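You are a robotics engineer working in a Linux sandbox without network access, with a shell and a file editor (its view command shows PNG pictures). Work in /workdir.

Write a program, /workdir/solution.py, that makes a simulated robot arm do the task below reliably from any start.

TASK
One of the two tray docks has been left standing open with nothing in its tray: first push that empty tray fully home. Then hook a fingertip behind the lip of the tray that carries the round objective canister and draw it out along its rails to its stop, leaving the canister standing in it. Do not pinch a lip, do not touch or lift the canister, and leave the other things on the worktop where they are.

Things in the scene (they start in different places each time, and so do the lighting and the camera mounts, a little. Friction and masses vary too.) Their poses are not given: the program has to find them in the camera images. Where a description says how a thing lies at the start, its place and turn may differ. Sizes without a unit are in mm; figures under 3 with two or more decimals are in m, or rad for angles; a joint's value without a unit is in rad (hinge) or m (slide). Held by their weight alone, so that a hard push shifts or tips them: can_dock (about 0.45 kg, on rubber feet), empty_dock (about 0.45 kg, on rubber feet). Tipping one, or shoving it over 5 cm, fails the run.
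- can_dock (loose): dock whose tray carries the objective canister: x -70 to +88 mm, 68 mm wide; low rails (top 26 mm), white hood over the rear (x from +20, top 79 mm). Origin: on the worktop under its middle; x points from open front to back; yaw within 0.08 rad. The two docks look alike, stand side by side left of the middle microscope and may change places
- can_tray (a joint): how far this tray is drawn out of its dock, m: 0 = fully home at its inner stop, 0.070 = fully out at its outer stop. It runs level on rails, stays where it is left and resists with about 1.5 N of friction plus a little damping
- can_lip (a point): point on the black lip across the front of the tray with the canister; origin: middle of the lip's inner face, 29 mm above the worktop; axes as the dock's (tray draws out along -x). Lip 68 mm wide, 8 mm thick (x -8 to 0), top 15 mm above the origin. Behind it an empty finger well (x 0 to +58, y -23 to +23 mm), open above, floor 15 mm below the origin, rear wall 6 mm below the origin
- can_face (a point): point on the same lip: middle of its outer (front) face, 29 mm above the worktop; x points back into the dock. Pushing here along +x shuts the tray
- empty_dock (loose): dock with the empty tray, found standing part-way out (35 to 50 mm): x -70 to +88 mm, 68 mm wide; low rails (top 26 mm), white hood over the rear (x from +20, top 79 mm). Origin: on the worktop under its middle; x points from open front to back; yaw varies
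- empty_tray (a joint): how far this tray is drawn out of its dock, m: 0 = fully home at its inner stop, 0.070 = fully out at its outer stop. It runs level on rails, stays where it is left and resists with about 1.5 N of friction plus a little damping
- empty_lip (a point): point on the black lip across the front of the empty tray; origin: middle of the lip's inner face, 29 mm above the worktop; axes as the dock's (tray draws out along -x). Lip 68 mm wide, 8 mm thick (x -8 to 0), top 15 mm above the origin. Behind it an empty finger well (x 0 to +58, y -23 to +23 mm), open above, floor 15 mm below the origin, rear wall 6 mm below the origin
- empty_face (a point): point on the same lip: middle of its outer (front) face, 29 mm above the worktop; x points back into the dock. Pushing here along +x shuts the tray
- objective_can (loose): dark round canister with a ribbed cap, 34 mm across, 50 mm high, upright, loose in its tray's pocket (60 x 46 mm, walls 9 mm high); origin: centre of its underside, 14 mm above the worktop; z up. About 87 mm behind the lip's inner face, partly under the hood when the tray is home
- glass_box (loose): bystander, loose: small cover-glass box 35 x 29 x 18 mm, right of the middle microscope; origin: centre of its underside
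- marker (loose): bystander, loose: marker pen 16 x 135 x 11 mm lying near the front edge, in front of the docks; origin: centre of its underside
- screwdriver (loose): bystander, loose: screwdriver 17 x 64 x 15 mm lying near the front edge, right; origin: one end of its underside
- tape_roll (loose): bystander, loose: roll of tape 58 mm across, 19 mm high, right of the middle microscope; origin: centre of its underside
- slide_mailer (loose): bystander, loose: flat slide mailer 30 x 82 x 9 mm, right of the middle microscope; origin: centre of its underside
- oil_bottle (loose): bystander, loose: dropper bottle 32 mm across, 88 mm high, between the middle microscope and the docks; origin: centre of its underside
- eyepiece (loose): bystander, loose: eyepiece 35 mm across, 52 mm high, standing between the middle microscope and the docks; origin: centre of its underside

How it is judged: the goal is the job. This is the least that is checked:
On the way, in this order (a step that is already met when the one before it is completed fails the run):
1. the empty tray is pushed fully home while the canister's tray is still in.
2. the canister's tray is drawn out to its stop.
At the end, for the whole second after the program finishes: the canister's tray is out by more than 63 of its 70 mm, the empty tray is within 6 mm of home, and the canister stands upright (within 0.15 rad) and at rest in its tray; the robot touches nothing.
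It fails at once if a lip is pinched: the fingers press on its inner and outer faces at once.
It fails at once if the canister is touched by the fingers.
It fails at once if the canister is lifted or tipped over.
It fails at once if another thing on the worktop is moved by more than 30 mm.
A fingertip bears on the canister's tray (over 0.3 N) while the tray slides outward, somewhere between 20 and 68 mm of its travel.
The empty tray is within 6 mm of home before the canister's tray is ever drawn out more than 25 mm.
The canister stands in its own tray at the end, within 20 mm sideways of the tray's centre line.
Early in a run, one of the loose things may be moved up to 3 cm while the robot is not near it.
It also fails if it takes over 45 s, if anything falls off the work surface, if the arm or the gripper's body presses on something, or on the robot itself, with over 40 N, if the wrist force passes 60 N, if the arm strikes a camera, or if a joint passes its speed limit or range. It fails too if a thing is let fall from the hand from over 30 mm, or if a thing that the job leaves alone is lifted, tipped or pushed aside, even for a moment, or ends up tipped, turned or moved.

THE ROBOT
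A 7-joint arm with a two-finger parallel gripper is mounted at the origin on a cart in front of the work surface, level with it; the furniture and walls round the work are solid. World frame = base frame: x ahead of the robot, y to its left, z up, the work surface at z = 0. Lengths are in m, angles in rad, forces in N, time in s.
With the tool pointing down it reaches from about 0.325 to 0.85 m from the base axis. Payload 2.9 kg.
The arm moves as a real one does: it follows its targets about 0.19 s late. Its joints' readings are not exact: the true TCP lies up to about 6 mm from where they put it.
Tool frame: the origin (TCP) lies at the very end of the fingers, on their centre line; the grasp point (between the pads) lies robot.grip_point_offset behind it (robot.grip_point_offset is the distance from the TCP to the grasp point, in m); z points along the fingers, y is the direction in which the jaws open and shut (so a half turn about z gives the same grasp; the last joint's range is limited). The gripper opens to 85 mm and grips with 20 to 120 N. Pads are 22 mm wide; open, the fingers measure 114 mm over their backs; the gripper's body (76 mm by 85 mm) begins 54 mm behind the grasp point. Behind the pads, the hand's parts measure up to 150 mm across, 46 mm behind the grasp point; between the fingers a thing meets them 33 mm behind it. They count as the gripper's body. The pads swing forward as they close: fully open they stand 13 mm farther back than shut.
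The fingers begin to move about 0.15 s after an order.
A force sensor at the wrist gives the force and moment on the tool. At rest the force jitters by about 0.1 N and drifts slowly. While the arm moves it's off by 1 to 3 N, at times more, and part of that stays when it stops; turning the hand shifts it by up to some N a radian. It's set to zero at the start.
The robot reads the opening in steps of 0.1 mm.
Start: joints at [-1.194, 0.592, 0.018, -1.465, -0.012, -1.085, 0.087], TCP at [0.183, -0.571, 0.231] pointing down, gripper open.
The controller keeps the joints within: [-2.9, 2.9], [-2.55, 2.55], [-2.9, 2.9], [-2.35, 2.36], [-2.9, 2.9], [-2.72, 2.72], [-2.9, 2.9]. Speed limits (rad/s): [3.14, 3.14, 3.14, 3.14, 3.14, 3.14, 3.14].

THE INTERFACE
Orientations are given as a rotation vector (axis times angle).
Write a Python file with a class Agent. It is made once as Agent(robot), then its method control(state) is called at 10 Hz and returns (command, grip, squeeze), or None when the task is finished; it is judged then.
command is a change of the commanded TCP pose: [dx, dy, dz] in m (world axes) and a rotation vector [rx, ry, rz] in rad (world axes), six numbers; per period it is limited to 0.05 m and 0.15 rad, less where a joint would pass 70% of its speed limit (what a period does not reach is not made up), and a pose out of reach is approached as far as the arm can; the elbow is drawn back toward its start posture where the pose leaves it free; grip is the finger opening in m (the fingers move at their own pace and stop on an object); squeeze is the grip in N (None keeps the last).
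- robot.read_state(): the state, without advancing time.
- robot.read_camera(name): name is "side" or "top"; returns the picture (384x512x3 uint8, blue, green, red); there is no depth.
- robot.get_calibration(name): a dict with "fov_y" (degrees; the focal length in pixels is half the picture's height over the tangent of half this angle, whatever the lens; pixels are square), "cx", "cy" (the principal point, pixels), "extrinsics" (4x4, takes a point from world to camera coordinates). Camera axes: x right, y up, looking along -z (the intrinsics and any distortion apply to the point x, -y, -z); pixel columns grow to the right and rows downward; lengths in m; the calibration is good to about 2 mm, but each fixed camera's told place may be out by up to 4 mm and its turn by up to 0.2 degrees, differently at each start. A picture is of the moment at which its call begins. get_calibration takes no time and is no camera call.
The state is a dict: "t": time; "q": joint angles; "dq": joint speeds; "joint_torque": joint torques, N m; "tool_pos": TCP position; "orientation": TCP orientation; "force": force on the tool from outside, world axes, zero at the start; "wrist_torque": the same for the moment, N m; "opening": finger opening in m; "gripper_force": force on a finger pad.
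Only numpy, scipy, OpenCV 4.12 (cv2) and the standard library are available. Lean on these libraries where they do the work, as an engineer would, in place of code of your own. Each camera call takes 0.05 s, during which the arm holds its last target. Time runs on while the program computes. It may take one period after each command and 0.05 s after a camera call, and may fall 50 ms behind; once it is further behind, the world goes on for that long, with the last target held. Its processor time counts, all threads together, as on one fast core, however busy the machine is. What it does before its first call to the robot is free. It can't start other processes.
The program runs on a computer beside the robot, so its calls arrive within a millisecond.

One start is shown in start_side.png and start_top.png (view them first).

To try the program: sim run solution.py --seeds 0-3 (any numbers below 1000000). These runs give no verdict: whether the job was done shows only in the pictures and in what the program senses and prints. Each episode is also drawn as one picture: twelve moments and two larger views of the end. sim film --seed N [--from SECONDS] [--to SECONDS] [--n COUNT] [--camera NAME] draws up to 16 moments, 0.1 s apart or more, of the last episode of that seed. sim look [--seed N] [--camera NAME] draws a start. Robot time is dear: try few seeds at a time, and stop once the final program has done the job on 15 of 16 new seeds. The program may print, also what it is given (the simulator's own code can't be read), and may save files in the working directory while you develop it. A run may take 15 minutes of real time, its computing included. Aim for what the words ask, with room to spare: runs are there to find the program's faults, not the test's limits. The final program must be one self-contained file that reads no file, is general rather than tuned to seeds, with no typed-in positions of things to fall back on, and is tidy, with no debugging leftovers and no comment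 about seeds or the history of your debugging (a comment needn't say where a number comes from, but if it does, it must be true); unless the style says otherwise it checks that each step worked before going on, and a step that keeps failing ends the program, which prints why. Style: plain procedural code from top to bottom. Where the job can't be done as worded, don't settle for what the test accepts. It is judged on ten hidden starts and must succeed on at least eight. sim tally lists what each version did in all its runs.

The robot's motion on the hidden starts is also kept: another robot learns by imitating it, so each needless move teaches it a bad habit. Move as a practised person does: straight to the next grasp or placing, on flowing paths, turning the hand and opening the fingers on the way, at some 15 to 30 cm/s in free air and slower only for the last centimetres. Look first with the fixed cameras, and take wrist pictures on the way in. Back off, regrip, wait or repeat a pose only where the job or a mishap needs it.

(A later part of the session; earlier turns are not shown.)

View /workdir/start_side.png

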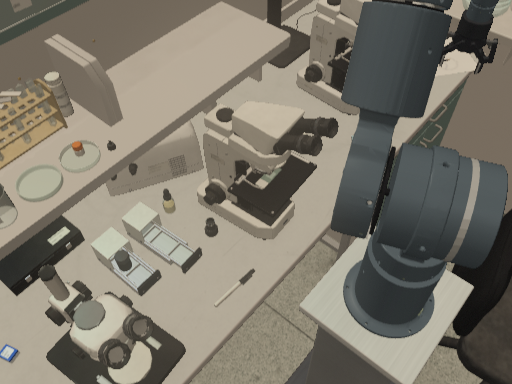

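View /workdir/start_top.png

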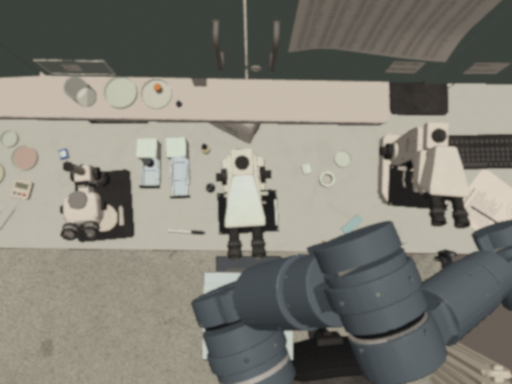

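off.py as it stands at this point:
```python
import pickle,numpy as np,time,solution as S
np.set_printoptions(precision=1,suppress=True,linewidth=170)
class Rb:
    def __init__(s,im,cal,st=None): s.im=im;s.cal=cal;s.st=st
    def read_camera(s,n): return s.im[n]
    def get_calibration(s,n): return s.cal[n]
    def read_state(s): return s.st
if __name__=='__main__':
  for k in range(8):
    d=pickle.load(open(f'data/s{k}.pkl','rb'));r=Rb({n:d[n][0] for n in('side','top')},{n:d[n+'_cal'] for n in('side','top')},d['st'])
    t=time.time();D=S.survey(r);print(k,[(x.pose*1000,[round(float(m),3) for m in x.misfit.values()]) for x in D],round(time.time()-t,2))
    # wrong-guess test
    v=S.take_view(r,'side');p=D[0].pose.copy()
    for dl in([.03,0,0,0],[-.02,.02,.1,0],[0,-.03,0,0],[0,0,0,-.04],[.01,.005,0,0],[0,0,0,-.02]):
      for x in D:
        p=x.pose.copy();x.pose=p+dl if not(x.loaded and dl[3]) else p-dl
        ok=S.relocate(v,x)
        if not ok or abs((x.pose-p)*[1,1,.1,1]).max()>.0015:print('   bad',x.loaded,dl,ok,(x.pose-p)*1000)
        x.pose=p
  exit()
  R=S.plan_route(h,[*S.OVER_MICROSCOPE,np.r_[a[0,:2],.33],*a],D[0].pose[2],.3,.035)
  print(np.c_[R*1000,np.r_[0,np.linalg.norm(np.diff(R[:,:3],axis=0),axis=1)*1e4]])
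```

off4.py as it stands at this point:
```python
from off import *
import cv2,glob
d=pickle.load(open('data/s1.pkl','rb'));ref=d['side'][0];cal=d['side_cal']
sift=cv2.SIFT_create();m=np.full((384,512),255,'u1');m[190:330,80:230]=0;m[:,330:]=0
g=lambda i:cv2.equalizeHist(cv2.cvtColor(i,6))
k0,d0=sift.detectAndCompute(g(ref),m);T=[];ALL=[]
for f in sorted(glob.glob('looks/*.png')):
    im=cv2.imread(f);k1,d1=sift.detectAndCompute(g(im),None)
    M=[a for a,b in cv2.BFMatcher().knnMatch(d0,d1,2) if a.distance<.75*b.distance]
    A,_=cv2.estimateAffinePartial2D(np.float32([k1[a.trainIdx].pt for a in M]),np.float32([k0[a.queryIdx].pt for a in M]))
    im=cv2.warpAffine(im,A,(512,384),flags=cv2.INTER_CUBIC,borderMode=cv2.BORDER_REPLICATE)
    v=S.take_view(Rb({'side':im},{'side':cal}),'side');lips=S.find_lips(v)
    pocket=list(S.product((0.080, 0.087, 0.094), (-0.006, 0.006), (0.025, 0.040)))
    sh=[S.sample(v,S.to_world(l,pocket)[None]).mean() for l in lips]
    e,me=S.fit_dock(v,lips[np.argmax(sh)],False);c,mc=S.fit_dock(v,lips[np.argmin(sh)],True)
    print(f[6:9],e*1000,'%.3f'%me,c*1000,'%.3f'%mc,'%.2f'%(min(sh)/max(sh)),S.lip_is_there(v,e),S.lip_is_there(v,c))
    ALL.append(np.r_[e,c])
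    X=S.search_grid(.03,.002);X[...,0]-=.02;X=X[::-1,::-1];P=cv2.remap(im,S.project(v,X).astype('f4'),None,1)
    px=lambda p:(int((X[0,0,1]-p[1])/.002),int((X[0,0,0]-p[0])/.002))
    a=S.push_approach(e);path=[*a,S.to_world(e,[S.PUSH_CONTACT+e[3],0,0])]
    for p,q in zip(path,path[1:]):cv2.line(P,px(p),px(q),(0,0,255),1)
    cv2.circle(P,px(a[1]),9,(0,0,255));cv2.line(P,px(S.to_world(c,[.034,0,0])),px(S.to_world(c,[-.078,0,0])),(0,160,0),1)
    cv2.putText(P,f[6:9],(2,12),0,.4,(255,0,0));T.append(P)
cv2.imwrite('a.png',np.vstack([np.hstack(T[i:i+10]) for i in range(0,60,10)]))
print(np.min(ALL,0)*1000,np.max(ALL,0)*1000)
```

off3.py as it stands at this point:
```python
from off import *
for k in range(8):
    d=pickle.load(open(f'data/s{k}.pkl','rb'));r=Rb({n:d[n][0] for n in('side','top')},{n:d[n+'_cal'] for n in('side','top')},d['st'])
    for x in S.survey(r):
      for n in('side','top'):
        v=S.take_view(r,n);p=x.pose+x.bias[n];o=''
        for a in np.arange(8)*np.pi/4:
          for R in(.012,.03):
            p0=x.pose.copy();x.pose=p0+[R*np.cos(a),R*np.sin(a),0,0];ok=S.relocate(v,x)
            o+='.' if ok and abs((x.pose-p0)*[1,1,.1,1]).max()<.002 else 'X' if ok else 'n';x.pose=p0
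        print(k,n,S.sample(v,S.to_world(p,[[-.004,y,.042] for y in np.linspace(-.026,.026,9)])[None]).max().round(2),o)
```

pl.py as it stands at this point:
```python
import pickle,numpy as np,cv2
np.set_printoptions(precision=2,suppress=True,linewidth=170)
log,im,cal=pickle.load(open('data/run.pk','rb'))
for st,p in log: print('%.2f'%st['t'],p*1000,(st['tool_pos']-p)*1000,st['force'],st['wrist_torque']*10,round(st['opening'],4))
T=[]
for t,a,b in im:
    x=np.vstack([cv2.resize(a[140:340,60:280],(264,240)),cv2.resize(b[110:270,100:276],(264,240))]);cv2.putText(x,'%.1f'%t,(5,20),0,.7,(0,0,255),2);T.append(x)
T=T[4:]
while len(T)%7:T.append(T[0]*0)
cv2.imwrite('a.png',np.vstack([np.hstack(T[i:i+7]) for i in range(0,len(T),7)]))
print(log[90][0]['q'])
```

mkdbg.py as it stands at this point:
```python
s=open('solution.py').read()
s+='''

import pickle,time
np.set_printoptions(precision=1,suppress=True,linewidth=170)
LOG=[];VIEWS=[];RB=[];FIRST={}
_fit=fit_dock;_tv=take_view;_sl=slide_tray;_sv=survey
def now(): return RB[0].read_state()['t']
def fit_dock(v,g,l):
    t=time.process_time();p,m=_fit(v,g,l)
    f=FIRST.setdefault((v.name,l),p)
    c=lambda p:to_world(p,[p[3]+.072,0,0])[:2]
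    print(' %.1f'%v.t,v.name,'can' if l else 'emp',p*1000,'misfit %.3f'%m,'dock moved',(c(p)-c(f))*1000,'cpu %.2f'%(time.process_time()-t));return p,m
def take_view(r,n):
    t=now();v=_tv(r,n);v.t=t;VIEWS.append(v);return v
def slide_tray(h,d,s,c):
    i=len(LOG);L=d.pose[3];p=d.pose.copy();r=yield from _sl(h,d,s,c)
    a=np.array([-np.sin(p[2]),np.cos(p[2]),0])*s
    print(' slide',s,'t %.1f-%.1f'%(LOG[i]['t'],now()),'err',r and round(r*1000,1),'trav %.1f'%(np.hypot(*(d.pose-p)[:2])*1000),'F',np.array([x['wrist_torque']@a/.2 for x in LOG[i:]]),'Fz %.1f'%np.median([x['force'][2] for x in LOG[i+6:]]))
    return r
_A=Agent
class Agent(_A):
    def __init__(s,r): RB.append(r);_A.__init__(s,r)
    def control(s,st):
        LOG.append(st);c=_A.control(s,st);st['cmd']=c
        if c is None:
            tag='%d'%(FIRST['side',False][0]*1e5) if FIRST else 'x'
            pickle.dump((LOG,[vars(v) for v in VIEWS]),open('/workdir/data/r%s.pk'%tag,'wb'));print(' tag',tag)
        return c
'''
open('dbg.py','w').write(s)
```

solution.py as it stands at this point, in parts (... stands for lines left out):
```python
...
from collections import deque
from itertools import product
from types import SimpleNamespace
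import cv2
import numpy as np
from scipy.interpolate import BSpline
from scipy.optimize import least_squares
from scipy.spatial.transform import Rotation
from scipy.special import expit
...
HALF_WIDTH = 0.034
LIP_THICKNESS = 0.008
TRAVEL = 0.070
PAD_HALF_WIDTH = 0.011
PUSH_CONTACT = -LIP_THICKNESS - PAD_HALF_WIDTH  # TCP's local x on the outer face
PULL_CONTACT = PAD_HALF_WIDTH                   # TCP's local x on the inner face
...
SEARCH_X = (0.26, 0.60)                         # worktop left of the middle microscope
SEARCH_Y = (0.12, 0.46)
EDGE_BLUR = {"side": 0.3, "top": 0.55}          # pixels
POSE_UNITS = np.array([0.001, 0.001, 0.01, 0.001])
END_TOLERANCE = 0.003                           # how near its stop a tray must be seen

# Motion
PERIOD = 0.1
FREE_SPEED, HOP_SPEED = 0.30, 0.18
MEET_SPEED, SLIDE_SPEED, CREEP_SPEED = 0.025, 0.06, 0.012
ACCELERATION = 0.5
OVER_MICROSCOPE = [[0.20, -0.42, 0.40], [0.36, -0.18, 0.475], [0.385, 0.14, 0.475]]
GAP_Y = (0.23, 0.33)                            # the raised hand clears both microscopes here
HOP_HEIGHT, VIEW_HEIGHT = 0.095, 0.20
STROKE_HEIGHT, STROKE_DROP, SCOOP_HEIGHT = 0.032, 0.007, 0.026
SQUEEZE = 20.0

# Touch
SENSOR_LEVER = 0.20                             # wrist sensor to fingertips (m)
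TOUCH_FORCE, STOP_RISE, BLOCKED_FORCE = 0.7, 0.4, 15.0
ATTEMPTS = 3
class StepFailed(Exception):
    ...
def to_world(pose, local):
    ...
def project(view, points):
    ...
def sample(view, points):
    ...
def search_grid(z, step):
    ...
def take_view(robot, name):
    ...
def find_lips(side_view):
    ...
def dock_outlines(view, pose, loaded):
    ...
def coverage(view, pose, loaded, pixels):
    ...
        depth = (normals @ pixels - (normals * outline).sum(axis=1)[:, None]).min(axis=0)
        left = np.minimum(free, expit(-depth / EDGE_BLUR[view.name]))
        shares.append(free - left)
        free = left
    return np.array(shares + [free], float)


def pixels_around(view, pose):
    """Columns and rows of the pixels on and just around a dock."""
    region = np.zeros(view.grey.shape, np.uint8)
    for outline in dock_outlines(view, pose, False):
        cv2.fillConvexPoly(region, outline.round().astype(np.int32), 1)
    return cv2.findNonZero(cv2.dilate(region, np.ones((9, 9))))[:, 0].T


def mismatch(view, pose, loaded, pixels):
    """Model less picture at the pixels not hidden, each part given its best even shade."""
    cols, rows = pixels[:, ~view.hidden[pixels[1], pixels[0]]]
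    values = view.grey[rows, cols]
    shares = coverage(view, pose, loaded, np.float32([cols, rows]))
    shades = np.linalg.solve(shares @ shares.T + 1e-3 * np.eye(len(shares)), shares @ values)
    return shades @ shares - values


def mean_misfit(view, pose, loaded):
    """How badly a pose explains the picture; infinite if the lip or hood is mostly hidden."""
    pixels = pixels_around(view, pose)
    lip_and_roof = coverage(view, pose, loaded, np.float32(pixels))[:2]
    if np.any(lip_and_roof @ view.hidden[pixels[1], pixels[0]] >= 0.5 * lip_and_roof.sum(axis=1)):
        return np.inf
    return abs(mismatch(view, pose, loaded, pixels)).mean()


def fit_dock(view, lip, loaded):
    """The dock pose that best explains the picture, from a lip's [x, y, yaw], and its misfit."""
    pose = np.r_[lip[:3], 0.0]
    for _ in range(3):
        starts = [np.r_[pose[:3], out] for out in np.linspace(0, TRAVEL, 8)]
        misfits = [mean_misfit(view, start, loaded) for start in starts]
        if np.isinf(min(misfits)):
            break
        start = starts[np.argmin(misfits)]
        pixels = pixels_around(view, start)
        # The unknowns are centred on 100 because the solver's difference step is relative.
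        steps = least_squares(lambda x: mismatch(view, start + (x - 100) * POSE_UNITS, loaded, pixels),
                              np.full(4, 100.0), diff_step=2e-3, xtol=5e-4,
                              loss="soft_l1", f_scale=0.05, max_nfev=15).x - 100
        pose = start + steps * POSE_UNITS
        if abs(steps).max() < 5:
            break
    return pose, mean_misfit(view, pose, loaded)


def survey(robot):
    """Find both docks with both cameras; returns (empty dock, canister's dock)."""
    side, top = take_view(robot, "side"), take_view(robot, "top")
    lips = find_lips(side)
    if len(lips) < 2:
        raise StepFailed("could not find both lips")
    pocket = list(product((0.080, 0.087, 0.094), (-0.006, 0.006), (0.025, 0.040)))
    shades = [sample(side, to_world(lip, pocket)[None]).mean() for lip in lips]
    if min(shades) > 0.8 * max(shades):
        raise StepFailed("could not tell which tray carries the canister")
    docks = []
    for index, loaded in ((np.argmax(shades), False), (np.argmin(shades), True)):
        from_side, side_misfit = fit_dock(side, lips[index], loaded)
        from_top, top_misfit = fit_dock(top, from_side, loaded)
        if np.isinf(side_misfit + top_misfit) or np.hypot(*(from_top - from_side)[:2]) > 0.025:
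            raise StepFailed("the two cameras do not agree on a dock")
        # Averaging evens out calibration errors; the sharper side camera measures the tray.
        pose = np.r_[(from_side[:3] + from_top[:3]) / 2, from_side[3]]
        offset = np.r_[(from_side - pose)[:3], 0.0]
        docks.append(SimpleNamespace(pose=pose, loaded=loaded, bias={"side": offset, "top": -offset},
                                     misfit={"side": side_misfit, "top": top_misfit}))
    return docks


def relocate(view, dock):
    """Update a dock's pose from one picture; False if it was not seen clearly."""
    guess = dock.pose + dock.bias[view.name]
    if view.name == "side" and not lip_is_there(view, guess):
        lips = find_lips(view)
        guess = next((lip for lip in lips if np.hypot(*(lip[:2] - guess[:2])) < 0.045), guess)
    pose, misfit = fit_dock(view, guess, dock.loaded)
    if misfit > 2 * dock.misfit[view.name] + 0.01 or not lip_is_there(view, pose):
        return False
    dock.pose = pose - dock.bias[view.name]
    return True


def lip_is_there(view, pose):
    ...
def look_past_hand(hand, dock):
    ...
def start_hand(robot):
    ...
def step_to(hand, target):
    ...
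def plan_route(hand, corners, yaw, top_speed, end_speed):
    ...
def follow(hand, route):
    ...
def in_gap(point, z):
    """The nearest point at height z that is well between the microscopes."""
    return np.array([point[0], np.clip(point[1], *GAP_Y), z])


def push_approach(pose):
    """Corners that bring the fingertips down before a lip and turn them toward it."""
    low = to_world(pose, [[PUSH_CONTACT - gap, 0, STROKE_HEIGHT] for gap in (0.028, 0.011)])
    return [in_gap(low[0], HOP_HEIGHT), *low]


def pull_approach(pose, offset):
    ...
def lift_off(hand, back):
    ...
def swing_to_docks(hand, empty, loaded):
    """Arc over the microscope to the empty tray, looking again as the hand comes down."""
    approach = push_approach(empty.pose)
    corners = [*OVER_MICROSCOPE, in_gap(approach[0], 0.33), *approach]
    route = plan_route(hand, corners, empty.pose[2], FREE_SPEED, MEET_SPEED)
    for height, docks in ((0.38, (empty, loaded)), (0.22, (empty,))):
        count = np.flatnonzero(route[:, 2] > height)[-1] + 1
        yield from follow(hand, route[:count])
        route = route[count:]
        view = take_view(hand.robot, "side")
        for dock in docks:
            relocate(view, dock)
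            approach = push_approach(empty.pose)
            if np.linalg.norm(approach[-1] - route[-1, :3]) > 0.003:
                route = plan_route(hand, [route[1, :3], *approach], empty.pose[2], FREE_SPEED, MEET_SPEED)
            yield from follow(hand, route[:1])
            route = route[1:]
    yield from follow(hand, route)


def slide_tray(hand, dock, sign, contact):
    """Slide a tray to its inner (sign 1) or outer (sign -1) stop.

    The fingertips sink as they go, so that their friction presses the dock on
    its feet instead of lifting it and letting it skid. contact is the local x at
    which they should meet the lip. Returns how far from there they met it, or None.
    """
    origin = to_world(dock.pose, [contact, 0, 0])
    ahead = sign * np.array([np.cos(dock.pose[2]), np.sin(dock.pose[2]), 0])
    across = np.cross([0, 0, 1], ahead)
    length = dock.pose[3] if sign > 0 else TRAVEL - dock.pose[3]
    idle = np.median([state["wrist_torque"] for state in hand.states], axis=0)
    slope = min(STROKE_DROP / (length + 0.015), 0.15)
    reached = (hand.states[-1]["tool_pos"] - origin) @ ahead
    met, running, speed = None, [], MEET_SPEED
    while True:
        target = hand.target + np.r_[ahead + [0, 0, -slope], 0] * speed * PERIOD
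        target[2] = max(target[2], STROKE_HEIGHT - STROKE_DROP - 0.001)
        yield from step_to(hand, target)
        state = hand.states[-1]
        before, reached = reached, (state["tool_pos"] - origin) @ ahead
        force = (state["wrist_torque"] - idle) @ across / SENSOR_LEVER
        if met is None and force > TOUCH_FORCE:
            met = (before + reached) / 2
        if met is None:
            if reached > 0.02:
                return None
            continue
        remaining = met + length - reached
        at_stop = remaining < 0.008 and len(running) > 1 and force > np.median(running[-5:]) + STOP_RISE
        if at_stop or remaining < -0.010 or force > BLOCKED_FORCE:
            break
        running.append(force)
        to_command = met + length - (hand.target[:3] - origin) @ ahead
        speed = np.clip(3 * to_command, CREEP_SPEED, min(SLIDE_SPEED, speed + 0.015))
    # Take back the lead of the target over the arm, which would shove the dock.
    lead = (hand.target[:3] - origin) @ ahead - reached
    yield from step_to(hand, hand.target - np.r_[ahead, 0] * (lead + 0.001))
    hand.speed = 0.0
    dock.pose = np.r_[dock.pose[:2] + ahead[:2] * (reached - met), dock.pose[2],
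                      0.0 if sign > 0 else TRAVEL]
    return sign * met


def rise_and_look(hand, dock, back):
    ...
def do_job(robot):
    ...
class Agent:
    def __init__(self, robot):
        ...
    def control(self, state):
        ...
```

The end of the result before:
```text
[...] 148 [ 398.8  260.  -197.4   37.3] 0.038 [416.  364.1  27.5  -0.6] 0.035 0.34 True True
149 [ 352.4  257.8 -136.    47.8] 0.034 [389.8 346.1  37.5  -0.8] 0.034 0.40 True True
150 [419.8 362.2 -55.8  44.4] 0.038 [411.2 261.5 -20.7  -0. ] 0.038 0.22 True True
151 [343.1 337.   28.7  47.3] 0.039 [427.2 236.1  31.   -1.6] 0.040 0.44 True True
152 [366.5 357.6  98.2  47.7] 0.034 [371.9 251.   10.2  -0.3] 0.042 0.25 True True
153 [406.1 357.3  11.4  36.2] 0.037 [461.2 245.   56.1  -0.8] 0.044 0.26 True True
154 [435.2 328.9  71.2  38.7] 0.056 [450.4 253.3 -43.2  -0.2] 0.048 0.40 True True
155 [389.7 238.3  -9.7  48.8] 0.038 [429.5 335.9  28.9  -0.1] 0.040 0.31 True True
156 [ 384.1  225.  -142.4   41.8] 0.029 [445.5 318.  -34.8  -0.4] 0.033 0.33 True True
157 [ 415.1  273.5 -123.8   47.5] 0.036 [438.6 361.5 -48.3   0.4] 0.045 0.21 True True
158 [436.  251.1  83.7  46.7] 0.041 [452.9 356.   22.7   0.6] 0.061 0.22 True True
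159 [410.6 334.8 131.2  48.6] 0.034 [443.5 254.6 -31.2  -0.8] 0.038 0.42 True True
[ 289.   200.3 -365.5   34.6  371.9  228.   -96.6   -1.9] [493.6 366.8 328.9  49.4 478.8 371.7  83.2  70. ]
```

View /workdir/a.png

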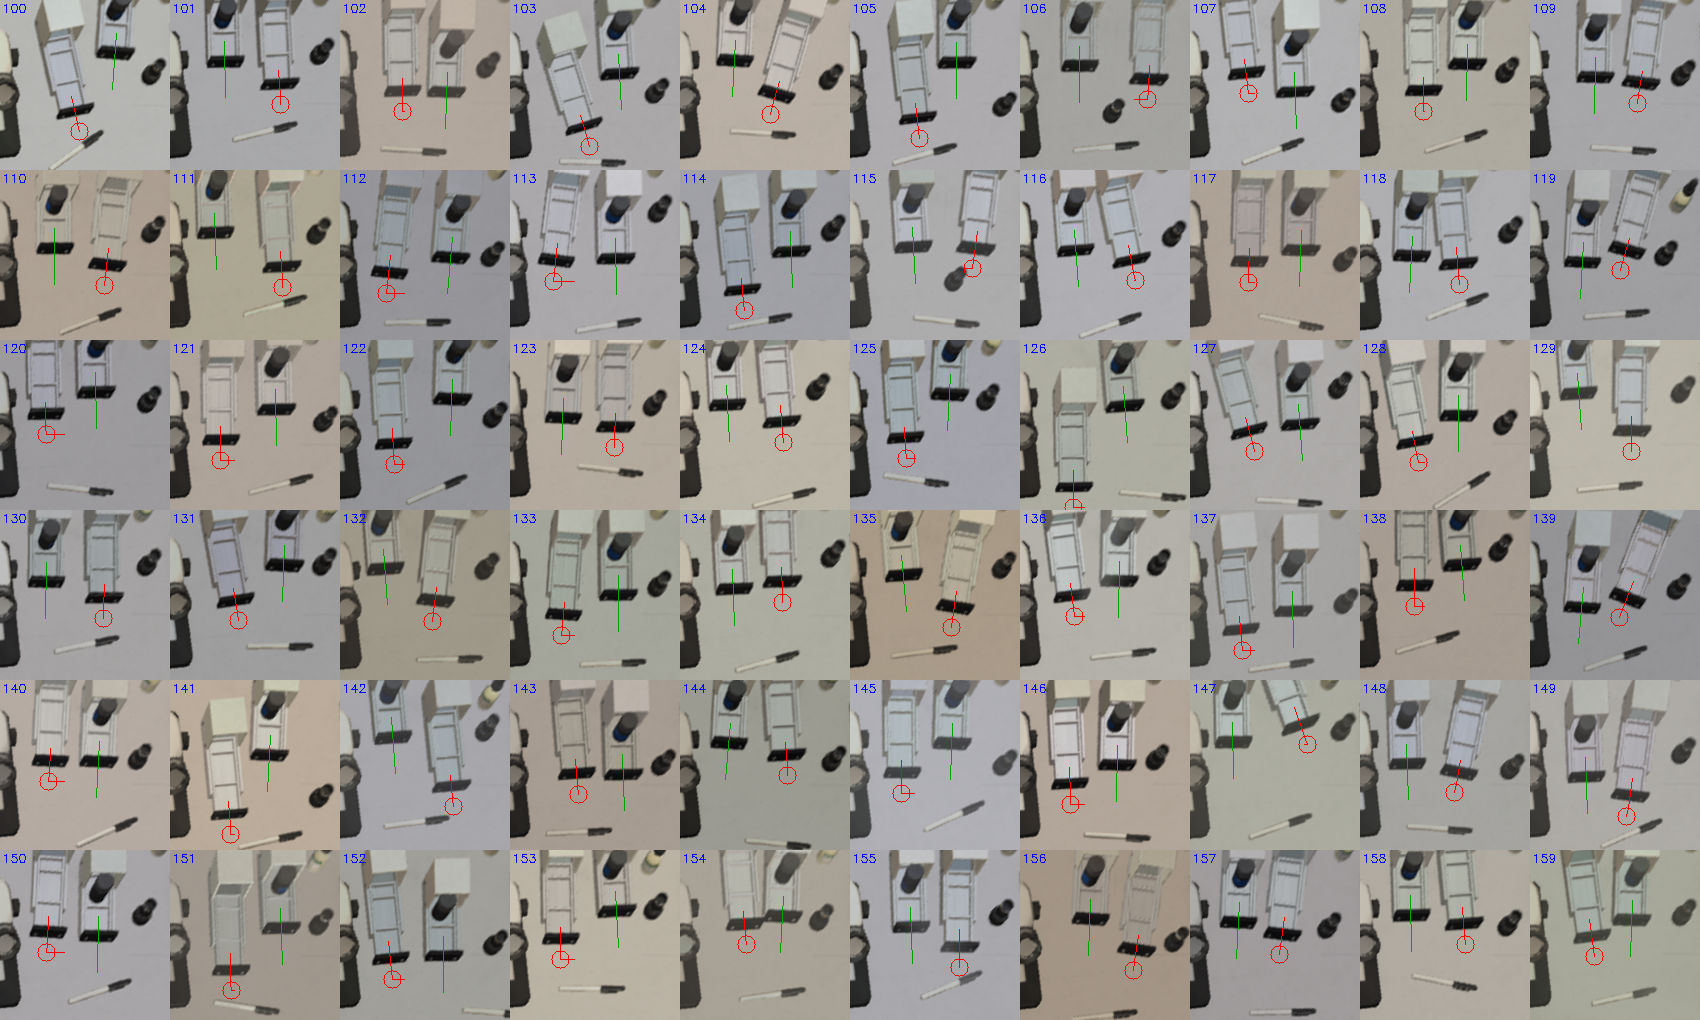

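```bash
cd /workdir; python - <<'E'
s=open('off4.py').read()
s=s.replace("    ALL.append(","    CASES+=[(f[6:9],vars(v),e,False,e[3]),(f[6:9],vars(v),np.r_[lips[np.argmin(sh)],0] if c[3]>.01 else c,True,0)]\n    ALL.append(").replace("ALL=[]","ALL=[];CASES=[]")
s+="pickle.dump(CASES,open('cases.pk','wb'))\n"
open('off4.py','w').write(s)
E
OMP_NUM_THREADS=1 python off4.py >/dev/null
cat > off5.py <<'E'
from off import *
from types import SimpleNamespace as N
C=pickle.load(open('cases.pk','rb'))
for k in range(8):
    d=pickle.load(open(f'data/s{k}.pkl','rb'));r=Rb({n:d[n][0] for n in('side','top')},{n:d[n+'_cal'] for n in('side','top')},d['st'])
    for x in S.survey(r): C.append((f'top{k}',vars(S.take_view(r,'top')),x.pose+x.bias['top'],x.loaded,x.pose[3]))
log,im,cal=pickle.load(open('data/run.pk','rb'))
for i in(-1,-5,-7): C.append(('box',vars(S.take_view(Rb({'side':im[i][1]},cal),'side')),np.array([.4821,.346,.143,0]),False,.016))
for tag,i,p,l,o in(('40703',-1,[406.9,369.2,-73.8],1,.07),('40703',-2,[455.6,242.9,-32.6],0,0),('45751',-1,[403.9,252.2,-21.8],1,.07),('45751',-2,[497.4,345.3,24],0,0),('42164',-1,[357,354.7,-40.5],1,.07),('42164',-2,[467.7,253,-106.5],0,0),('35660',-1,[398.9,336.3,45.4],1,.07),('35660',-2,[398.7,246,-383.6],0,0),('39855',-1,[324.1,257,-42.4],1,.07),('37392',-1,[302.7,331.8,3.4],1,.07)):
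    C.append((tag,pickle.load(open(f'data/r{tag}.pk','rb'))[1][i],np.array(p)/1000,bool(l),o))
outs=np.linspace(0,.07,11);res={}
for n,v,p,l,o in C:
    v=N(**v);sc={}
    for out in outs:
        q=np.r_[p[:3],out];px=S.pixels_around(v,q);r=S.mismatch(v,q,l,px);cols,rows=px[:,~v.hidden[px[1],px[0]]];val=v.grey[rows,cols]
        sc.setdefault('mean',[]).append(-abs(r).mean()*2000)
        for tau in(.06,.12,.25,1):
          for nm,bg in(('med',np.median(val)),('one',1.)):
            sc.setdefault((tau,nm),[]).append(np.minimum(abs(val-bg),tau).sum()-np.minimum(abs(r),tau).sum())
        sc.setdefault('var',[]).append(((val-val.mean())**2).sum()-(r**2).sum())
        sc.setdefault('ratio',[]).append(-100*abs(r).sum()/abs(val-np.median(val)).sum())
    for k,s in sc.items():
        s=np.array(s);near=abs(outs-o)<.0075;far=abs(outs-o)>.015
        res.setdefault(k,[]).append(((s[near].max()-s[far].max())/np.ptp(s),n,l))
for k,r in res.items():
    r.sort();print(k,sum(x[0]<0 for x in r),[(round(float(a),2),b,int(c)) for a,b,c in r[:7]])
E
OMP_NUM_THREADS=1 python off5.py
```

```text
mean 8 [(-0.63, '134', 1), (-0.62, '110', 1), (-0.46, '118', 1), (-0.42, '144', 1), (-0.16, '139', 1), (-0.07, 'box', 0), (-0.05, 'box', 0)]
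(0.06, 'med') 4 [(-0.6, '110', 1), (-0.28, '39855', 1), (-0.23, '45751', 1), (-0.19, '144', 1), (0.05, 'box', 0), (0.06, 'box', 0), (0.06, 'box', 0)]
(0.06, 'one') 3 [(-0.68, '110', 1), (-0.3, '39855', 1), (-0.29, '144', 1), (0.02, '139', 1), (0.02, 'box', 0), (0.05, 'box', 0), (0.05, 'box', 0)]
(0.12, 'med') 1 [(-0.69, '110', 1), (0.08, 'box', 0), (0.1, 'box', 0), (0.1, 'box', 0), (0.15, '134', 1), (0.16, '144', 1), (0.27, '139', 1)]
(0.12, 'one') 1 [(-0.75, '110', 1), (0.06, '134', 1), (0.06, 'box', 0), (0.08, '144', 1), (0.09, 'box', 0), (0.09, 'box', 0), (0.2, '139', 1)]
(0.25, 'med') 1 [(-0.47, '110', 1), (0.1, 'box', 0), (0.11, 'box', 0), (0.12, 'box', 0), (0.36, '136', 0), (0.37, '120', 0), (0.4, 'top0', 0)]
(0.25, 'one') 1 [(-0.64, '110', 1), (0.09, 'box', 0), (0.11, 'box', 0), (0.11, 'box', 0), (0.35, '144', 1), (0.36, '136', 0), (0.36, '120', 0)]
(1, 'med') 0 [(0.13, 'box', 0), (0.15, 'box', 0), (0.15, 'box', 0), (0.26, '110', 1), (0.39, 'top0', 0), (0.41, '136', 0), (0.43, 'top7', 0)]
(1, 'one') 1 [(-0.47, '110', 1), (0.15, 'box', 0), (0.17, 'box', 0), (0.17, 'box', 0), (0.39, 'top0', 0), (0.42, '136', 0), (0.44, '120', 0)]
var 6 [(-0.67, '156', 1), (-0.5, 'box', 0), (-0.5, 'box', 0), (-0.5, '118', 1), (-0.49, 'box', 0), (-0.46, '110', 1), (0.19, '134', 1)]
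ratio 3 [(-0.05, 'box', 0), (-0.03, 'box', 0), (-0.03, 'box', 0), (0.31, '144', 1), (0.37, 'top7', 0), (0.37, '120', 0), (0.37, '135', 1)]
```

```bash
cd /workdir; python - <<'E'
s=open('solution.py').read()
def rep(a,b):
    global s
    assert a in s,a
    s=s.replace(a,b)
a=s.index("def pixels_around(");b=s.index("def survey(")
s=s[:a]+'''def pixels_around(view, pose):
    """Columns and rows of the pixels on and just around a dock."""
    region = np.zeros(view.grey.shape, np.uint8)
    for outline in dock_outlines(view, pose, False):
        cv2.fillConvexPoly(region, outline.round().astype(np.int32), 1)
    return cv2.findNonZero(cv2.dilate(region, np.ones((9, 9))))[:, 0].T


def compare(view, pose, loaded, pixels):
    """Picture and model at the pixels not hidden, each part given its best even shade."""
    cols, rows = pixels[:, ~view.hidden[pixels[1], pixels[0]]]
    picture = view.grey[rows, cols]
    shares = coverage(view, pose, loaded, np.float32([cols, rows]))
    shades = np.linalg.solve(shares @ shares.T + 1e-3 * np.eye(len(shares)), shares @ picture)
    return picture, shades @ shares


def explained_contrast(view, pose, loaded):
    """How much better a dock in this pose explains the picture than a bare worktop does."""
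    picture, model = compare(view, pose, loaded, pixels_around(view, pose))
    return abs(picture - np.median(picture)).sum() - abs(picture - model).sum()


def is_hidden(view, pose):
    """Whether the arm covers most of the lip or of the hood's roof."""
    pixels = pixels_around(view, pose)
    lip_and_roof = coverage(view, pose, False, np.float32(pixels))[:2]
    return np.any(lip_and_roof @ view.hidden[pixels[1], pixels[0]] >= 0.5 * lip_and_roof.sum(axis=1))


def fit_dock(view, lip, loaded, out_range):
    """The dock pose that best explains the picture, and its misfit (infinite if hidden).

    The search starts from a lip's [x, y, yaw] and the range in which the tray may stand.
    """
    pose = lip
    outs = np.linspace(*out_range, int(np.ptp(out_range) / 0.008) + 2)
    for _ in range(3):
        starts = [np.r_[pose[:3], out] for out in outs]
        if is_hidden(view, starts[0]) and is_hidden(view, starts[-1]):
            return starts[0], np.inf
        start = max(starts, key=lambda guess: explained_contrast(view, guess, loaded))
        pixels = pixels_around(view, start)
        # The unknowns are centred on 100 because the solver's difference step is relative.
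        result = least_squares(
            lambda x: np.subtract(*compare(view, start + (x - 100) * POSE_UNITS, loaded, pixels)),
            np.full(4, 100.0), diff_step=2e-3, xtol=5e-4, loss="soft_l1", f_scale=0.05, max_nfev=15)
        pose = start + (result.x - 100) * POSE_UNITS
        if abs(result.x - 100).max() < 5:
            break
    return pose, np.inf if is_hidden(view, pose) else abs(result.fun).mean()


'''+s[b:]
rep('''    for index, loaded in ((np.argmax(shades), False), (np.argmin(shades), True)):
        from_side, side_misfit = fit_dock(side, lips[index], loaded)
        from_top, top_misfit = fit_dock(top, from_side, loaded)
''','''    for index, loaded in ((np.argmax(shades), False), (np.argmin(shades), True)):
        out_range = (0.0, 0.005) if loaded else (0.035, 0.050)
        from_side, side_misfit = fit_dock(side, lips[index], loaded, out_range)
        from_top, top_misfit = fit_dock(top, from_side, loaded, out_range)
''')
rep('''SimpleNamespace(pose=pose, loaded=loaded, bias={"side": offset, "top": -offset},
''','''SimpleNamespace(pose=pose, loaded=loaded, out_range=out_range,
                                     bias={"side": offset, "top": -offset},
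''')
rep("fit_dock(view, guess, dock.loaded)","fit_dock(view, guess, dock.loaded, dock.out_range)")
rep('''    dock.pose = np.r_[dock.pose[:2] + ahead[:2] * (reached - met), dock.pose[2],
                      0.0 if sign > 0 else TRAVEL]
''','''    dock.out_range = (dock.pose[3], stop)
    dock.pose = np.r_[dock.pose[:2] + ahead[:2] * (reached - met), dock.pose[2], stop]
''')
rep('''    length = dock.pose[3] if sign > 0 else TRAVEL - dock.pose[3]
''','''    stop = 0.0 if sign > 0 else TRAVEL
    length = abs(stop - dock.pose[3])
''')
rep("GAP_Y = (0.23, 0.33)                            # the raised hand clears both microscopes here","GAP_Y = 0.33                                    # up to here the raised hand clears the left microscope")
rep("np.clip(point[1], *GAP_Y)","min(point[1], GAP_Y)")
rep("that is well between the microscopes","that is well clear of the left microscope")
rep("(0.028, 0.011)","(0.024, 0.011)")
rep('''                route = plan_route(hand, [route[1, :3], *approach], empty.pose[2], FREE_SPEED, MEET_SPEED)
''','''                corners = [route[1, :3], *approach]
                route = plan_route(hand, corners, empty.pose[2], FREE_SPEED, MEET_SPEED)
''')
open('solution.py','w').write(s)
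s=open('off4.py').read()
rep("argmax(sh)],False)","argmax(sh)],False,(.035,.05))");rep("argmin(sh)],True)","argmin(sh)],True,(0,.005))")
open('off4.py','w').write(s)
s=open('mkdbg.py').read()
rep("def fit_dock(v,g,l):","def fit_dock(v,g,l,o):");rep("_fit(v,g,l)","_fit(v,g,l,o)")
open('mkdbg.py','w').write(s)
s=open('off5.py').read().split("outs=")[0]
s+='''
worst=0
for n,v,p,l,o in C:
    v=N(**v);q,m=S.fit_dock(v,p[:3]+[.002,-.002,.02],l,(0,.07) if l else (0,.05))
    if abs(q[3]-o)>.003 or m>.08 or not S.lip_is_there(v,q):print(n,l,q*1000,o,m)
'''
open('off6.py','w').write(s)
E
OMP_NUM_THREADS=1 python off4.py | tail -1;OMP_NUM_THREADS=1 python off6.py; python mkdbg.py
```

```text
[ 289.   200.3 -365.5   34.6  371.9  228.   -80.7   -1.9] [493.6 366.8 328.9  49.4 478.8 371.7  83.2   1.3]
top4 False [405.8 247.8 -51.2  44.5] 0.04847350356680586 0.018430346824407553
top7 False [453.5 344.6  11.4  35.8] 0.03946466735216473 0.020243306604845156
```

```bash
cd /workdir; sim run dbg.py --seeds 110,115,126,139,147,154 | grep -v '^     [034]\.[0-9] .*moved \[ *-\?0\.[0-9]\? *-\?0\.[0-9]\? *\]'; sim tally | tail -3
```

```text
seed 110: ran (14.92 s, 0.17 s of it while the program computed)
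  peaks (forces smoothed over 0.04 s; joint_speed as a share of its limit): {'wrist_N': 4.3, 'joint_speed': 0.27}
  printed:
     slide 1 t 5.4-7.4 err -1.3 trav 48.2 F [-0.1  0.1  0.2  0.1  0.1  1.7  1.8  1.8  2.1  2.   1.9  1.9  1.8  1.7  1.7  1.7  1.7  1.7  1.6  3.1  2.8] Fz 1.3
     7.4 side can [426.6 339.    2.6   2.1] misfit 0.034 dock moved [-0.7  0. ] cpu 0.06
     9.5 top emp [432.7 228.  -88.3  -1.3] misfit 0.018 dock moved [ 4.  -1.6] cpu 0.04
     slide -1 t 9.7-12.4 err 2.1 trav 72.4 F [-0.  -0.3 -0.1 -0.2 -0.2 -0.2  1.2  1.6  1.7  1.7  1.8  1.7  1.7  1.7  1.7  1.6  1.5  1.4  1.3  1.3  1.3  1.3  1.3  1.3  1.4  1.3  2.1  2. ] Fz 0.6
     13.6 side can [355.1 338.5   8.3  71.9] misfit 0.046 dock moved [-2.4  0.5] cpu 0.08
    done: empty tray -1.3 mm out, canister's tray 71.9 mm out
     tag 39359
seed 115: ran (14.86 s, 0.11 s of it while the program computed)
  peaks (forces smoothed over 0.04 s; joint_speed as a share of its limit): {'wrist_N': 5.01, 'joint_speed': 0.26}
  printed:
     slide 1 t 5.3-7.4 err -3.8 trav 50.2 F [-0.4 -0.2 -0.2 -0.2  2.4  1.3  1.6  1.6  1.8  1.7  1.7  1.6  1.5  1.4  1.4  1.4  1.4  1.4  1.4  1.5  3.2  2.6] Fz 1.4
     7.4 side can [430.2 323.7  48.4   0.3] misfit 0.036 dock moved [-0. -0.] cpu 0.04
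     9.6 top emp [ 472.3  191.5 -120.2   -1. ] misfit 0.018 dock moved [ 3.4 -1. ] cpu 0.04
     slide -1 t 9.7-12.3 err 2.1 trav 72.5 F [0.  0.1 0.2 0.1 0.2 0.1 1.8 2.  2.  2.1 2.  2.  2.1 2.  1.9 2.  1.9 1.7 1.7 1.7 1.7 1.7 1.7 1.7 1.7 2.4 2.3] Fz 0.5
     13.5 side can [358.5 319.6  51.8  69.4] misfit 0.045 dock moved [-2.7 -0.3] cpu 0.06
    done: empty tray -1.0 mm out, canister's tray 69.4 mm out
     tag 42748
seed 126: ran (15.28 s, 0.13 s of it while the program computed)
  peaks (forces smoothed over 0.04 s; joint_speed as a share of its limit): {'wrist_N': 5.81, 'joint_speed': 0.27}
  printed:
     slide 1 t 5.6-7.5 err -4.7 trav 47.9 F [-0.1  0.1  0.   0.   1.3  1.6  1.6  1.7  2.   1.9  1.8  1.7  1.7  1.6  1.7  1.7  1.6  1.6  3.7  3.9] Fz 1.2
     7.5 top can [449.7 245.1  69.8  -1. ] misfit 0.023 dock moved [ 0. -0.] cpu 0.02
     10.1 side emp [334.8 345.2  22.5   0.7] misfit 0.038 dock moved [ 1.3 -0.4] cpu 0.04
     slide -1 t 10.2-12.7 err 2.2 trav 72.2 F [-0.2 -0.2 -0.  -0.  -0.  -0.   1.8  1.7  1.8  1.9  1.8  1.8  1.8  1.8  1.8  1.8  1.8  1.6  1.5  1.5  1.4  1.5  1.5  1.6  2.5  2.3] Fz 0.5
     13.9 side can [379.1 238.6  73.3  70.9] misfit 0.052 dock moved [-1.9 -0.1] cpu 0.05
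    done: empty tray 0.7 mm out, canister's tray 70.9 mm out
     tag 28714
seed 139: ran (14.73 s, 0.28 s of it while the program computed)
  peaks (forces smoothed over 0.04 s; joint_speed as a share of its limit): {'wrist_N': 4.39, 'joint_speed': 0.25}
  printed:
     slide 1 t 5.5-7.5 err -2.9 trav 49.7 F [-0.1  0.1  0.1  0.2  0.2  2.1  1.7  2.3  2.   2.   2.   2.   1.8  1.8  1.7  1.7  1.8  1.8  1.8  2.2  3.4] Fz 1.2
     7.5 side can [381.9 347.7 -70.3  -0.8] misfit 0.045 dock moved [-0.1 -0. ] cpu 0.04
     9.4 top emp [ 454.7  232.1 -347.    -1.4] misfit 0.013 dock moved [ 1.6 -1.6] cpu 0.04
     slide -1 t 9.6-12.2 err -0.3 trav 72.0 F [-0.1 -0.2 -0.2 -0.2 -0.2 -0.2 -0.2  1.5  1.4  1.6  1.6  1.6  1.6  1.6  1.6  1.6  1.6  1.5  1.4  1.4  1.3  1.3  1.3  1.3  1.3  2.1  1.8] Fz 0.6
     13.4 side can [310.1 352.2 -68.3  68.7] misfit 0.056 dock moved [-2.5 -0.1] cpu 0.06
    done: empty tray -1.4 mm out, canister's tray 68.7 mm out
     tag 40022
seed 147: ran (26.94 s, 0.19 s of it while the program computed)
  peaks (forces smoothed over 0.04 s; joint_speed as a share of its limit): {'wrist_N': 12.59, 'joint_speed': 0.23}
  printed:
     slide 1 t 5.4-7.6 err -2.5 trav 50.7 F [-0.   0.   0.1  0.1  1.3  1.8  1.9  1.9  1.9  1.8  1.9  1.7  1.6  1.7  1.7  1.6  1.7  1.7  1.6  1.6  1.6  5.1  8.3] Fz 1.6
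     7.6 side can [460.  366.7   7.4   0.4] misfit 0.063 dock moved [-0.1  0. ] cpu 0.02
     9.7 top emp [535.6 241.6 360.   38. ] misfit 0.052 dock moved [38.9 15.3] cpu 0.14
     slide 1 t 11.8-13.3 err 1.2 trav 30.3 F [ 0.1 -0.1  0.   0.1  0.2  3.   7.2  7.2  7.1  6.9  6.1  6.1  6.5  7.1  7.8  6.5] Fz 7.7
     13.3 side can [459.9 366.8   7.3   0.4] misfit 0.056 dock moved [-0.1  0. ] cpu 0.03
     15.4 top emp [566.3 248.3 371.2  37.7] misfit 0.048 dock moved [68.9 23.1] cpu 0.04
     slide 1 t 17.5-19.2 err 0.7 trav 32.4 F [ 0.2 -0.   0.1 -0.2  0.2  0.2  7.7  7.   7.2  7.3  7.1  6.8  6.9  7.2  7.3  7.2  7.9  6.5] Fz 8.1
     19.2 side can [459.9 366.8   7.3   0.5] misfit 0.051 dock moved [-0.1  0. ] cpu 0.03
     21.4 top emp [598.  259.4 375.1   0.4] misfit 0.051 dock moved [65.8 20.9] cpu 0.04
     slide -1 t 21.6-24.3 err -0.5 trav 72.4 F [-0.2 -0.1 -0.  -0.1 -0.1 -0.1 -0.1  1.9  1.8  1.7  1.7  1.8  1.7  1.7  1.8  1.8  1.6  1.6  1.5  1.4  1.5  1.5  1.5  1.4  1.4  1.5  2.7  2.8] Fz 0.4
     25.6 side can [388.4 364.9  19.   70.7] misfit 0.062 dock moved [-1.5  0.3] cpu 0.06
    done: empty tray 0.4 mm out, canister's tray 70.7 mm out
     tag 49482
seed 154: ran (14.67 s, 0.12 s of it while the program computed)
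  peaks (forces smoothed over 0.04 s; joint_speed as a share of its limit): {'wrist_N': 5.04, 'joint_speed': 0.23}
  printed:
     slide 1 t 5.4-7.6 err -1.0 trav 41.1 F [-0.2 -0.2 -0.1 -0.2 -0.1  1.3  1.7  1.6  1.7  1.7  1.7  1.5  1.5  1.5  1.5  1.4  1.5  1.5  1.2  1.4  1.4  3.   3.2] Fz 1.2
     7.6 top can [445.3 248.1 -60.8  -1.9] misfit 0.045 dock moved [-0.  -0.2] cpu 0.03
     9.6 side emp [478.9 319.1  70.6  -1. ] misfit 0.041 dock moved [ 3.  -0.4] cpu 0.04
     slide -1 t 9.7-12.1 err -0.3 trav 70.7 F [-0.1  0.1  0.1  0.1  0.1  0.1  0.1  2.   1.8  1.9  2.   2.   1.9  1.9  1.9  2.   2.   1.9  1.8  1.7  1.7  1.6  1.6  2.3  2.4] Fz 0.8
     13.3 side can [380.9 246.7 -57.7  69.1] misfit 0.069 dock moved [-1.7 -0.2] cpu 0.06
    done: empty tray -1.0 mm out, canister's tray 69.1 mm out
     tag 43681
seed 110 drawn, picture: /workdir/pics/film_24_110.png
seed 115 drawn, picture: /workdir/pics/film_24_115.png
seed 126 drawn, picture: /workdir/pics/film_24_126.png
seed 139 drawn, picture: /workdir/pics/film_24_139.png
seed 147 drawn, picture: /workdir/pics/film_24_147.png
seed 154 drawn, picture: /workdir/pics/film_24_154.png
6 run
version 7, dbg2.py: 1 runs, on seeds 8; peak wrist force 4 N, highest fall 0 mm, largest shift of a thing to be left alone 0 mm
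version 8, dbg.py: 6 runs, on seeds 110,115,126,139,147,154; peak wrist force 13 N, highest fall 0 mm, largest shift of a thing to be left alone 0 mm
The program as it stands hasn't run.
```

```bash
cd /workdir; cat > v2.py <<'E'
from off import *
import cv2
from types import SimpleNamespace as N
L,V=pickle.load(open('data/r49482.pk','rb'));V=[N(**v) for v in V];T=[v for v in V if v.name=='top']
im=[]
for v in T[:3]:
    g=cv2.cvtColor(np.clip(v.grey*170,0,255).astype('u1'),8);g[v.hidden,2]=200
    im.append(cv2.resize(g[100:200,130:230],None,fx=6,fy=6,interpolation=2))
cv2.imwrite('a.png',np.hstack(im))
v=T[1];print([(int(o*1000),int(S.explained_contrast(v,np.array([.5356,.2416,.35,o]),False))) for o in np.linspace(0,.05,11)])
print(S.fit_dock(v,np.array([.5356,.2416,.35]),False,(0,.005)))
E
python v2.py
```

View /workdir/a.png

```text
[(0, 65), (5, 64), (10, 65), (15, 67), (20, 69), (25, 70), (30, 69), (35, 69), (40, 70), (45, 67), (50, 64)]
(array([ 0.5,  0.2,  0.3, -0. ]), np.float64(0.05202009883115989))
```

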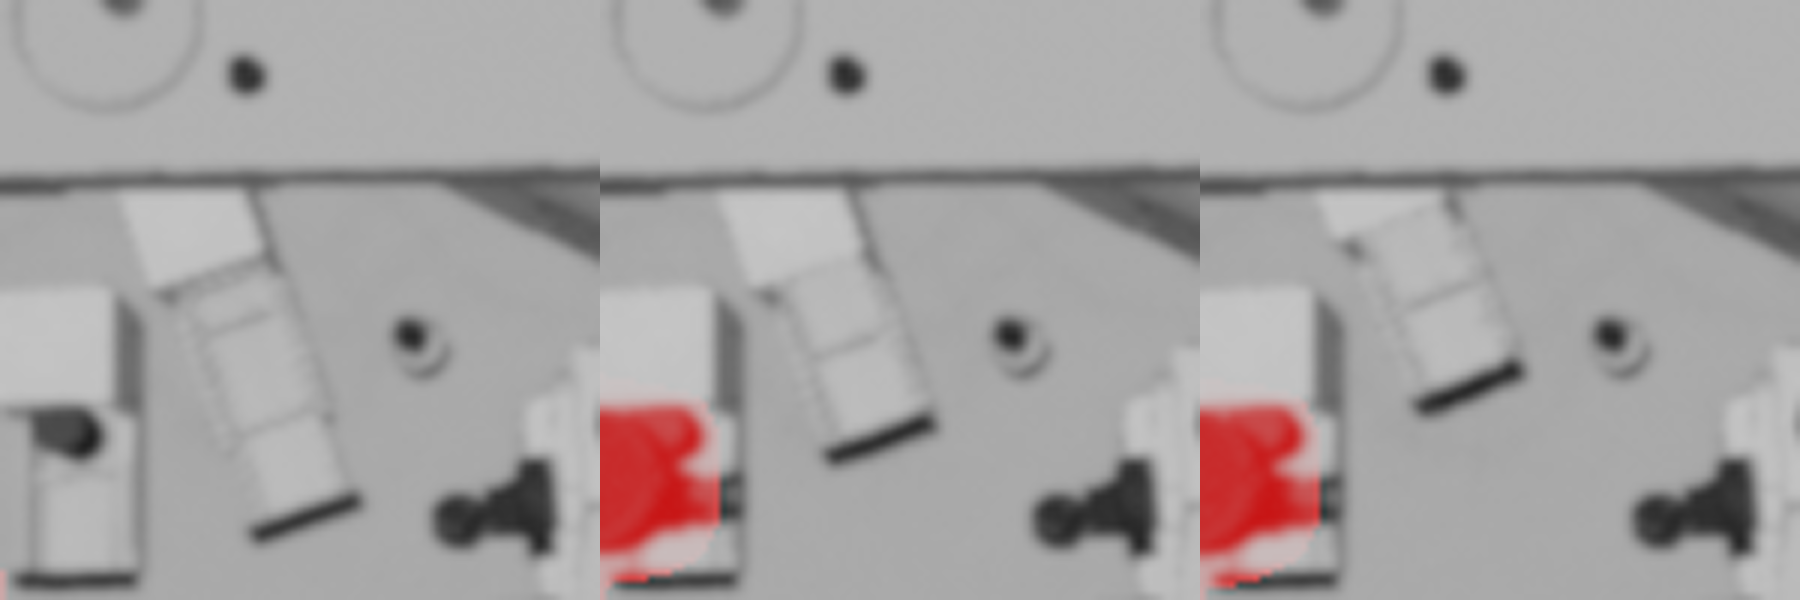

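```bash
cd /workdir; cat > sh.py <<'E'
from off import *
import cv2
for k in (1,2,5,7):
    d=pickle.load(open(f'data/s{k}.pkl','rb'));r=Rb({n:d[n][0] for n in('side','top')},{n:d[n+'_cal'] for n in('side','top')})
    for z in(.19,.21,.23):
      o=[]
      for n in('top','side'):
        v=S.take_view(r,n);xs=np.arange(.6,.74,.001)
        P=np.array([[[x,y,z] for x in xs] for y in np.linspace(.2,.33,20)]);p=np.median(S.sample(v,P),0);g=np.gradient(p)
        o.append((n,int(xs[g.argmin()]*1000),int(xs[g.argmax()]*1000)))
      print(k,z,o)
E
python sh.py
```

```text
1 0.19 [('top', 645, 654), ('side', 651, 679)]
1 0.21 [('top', 641, 650), ('side', 635, 662)]
1 0.23 [('top', 634, 643), ('side', 617, 644)]
2 0.19 [('top', 641, 651), ('side', 651, 680)]
2 0.21 [('top', 635, 645), ('side', 633, 661)]
2 0.23 [('top', 631, 640), ('side', 616, 644)]
5 0.19 [('top', 642, 651), ('side', 648, 676)]
5 0.21 [('top', 637, 645), ('side', 631, 658)]
5 0.23 [('top', 631, 639), ('side', 614, 641)]
7 0.19 [('top', 640, 651), ('side', 654, 681)]
7 0.21 [('top', 634, 644), ('side', 636, 663)]
7 0.23 [('top', 629, 639), ('side', 685, 645)]
```

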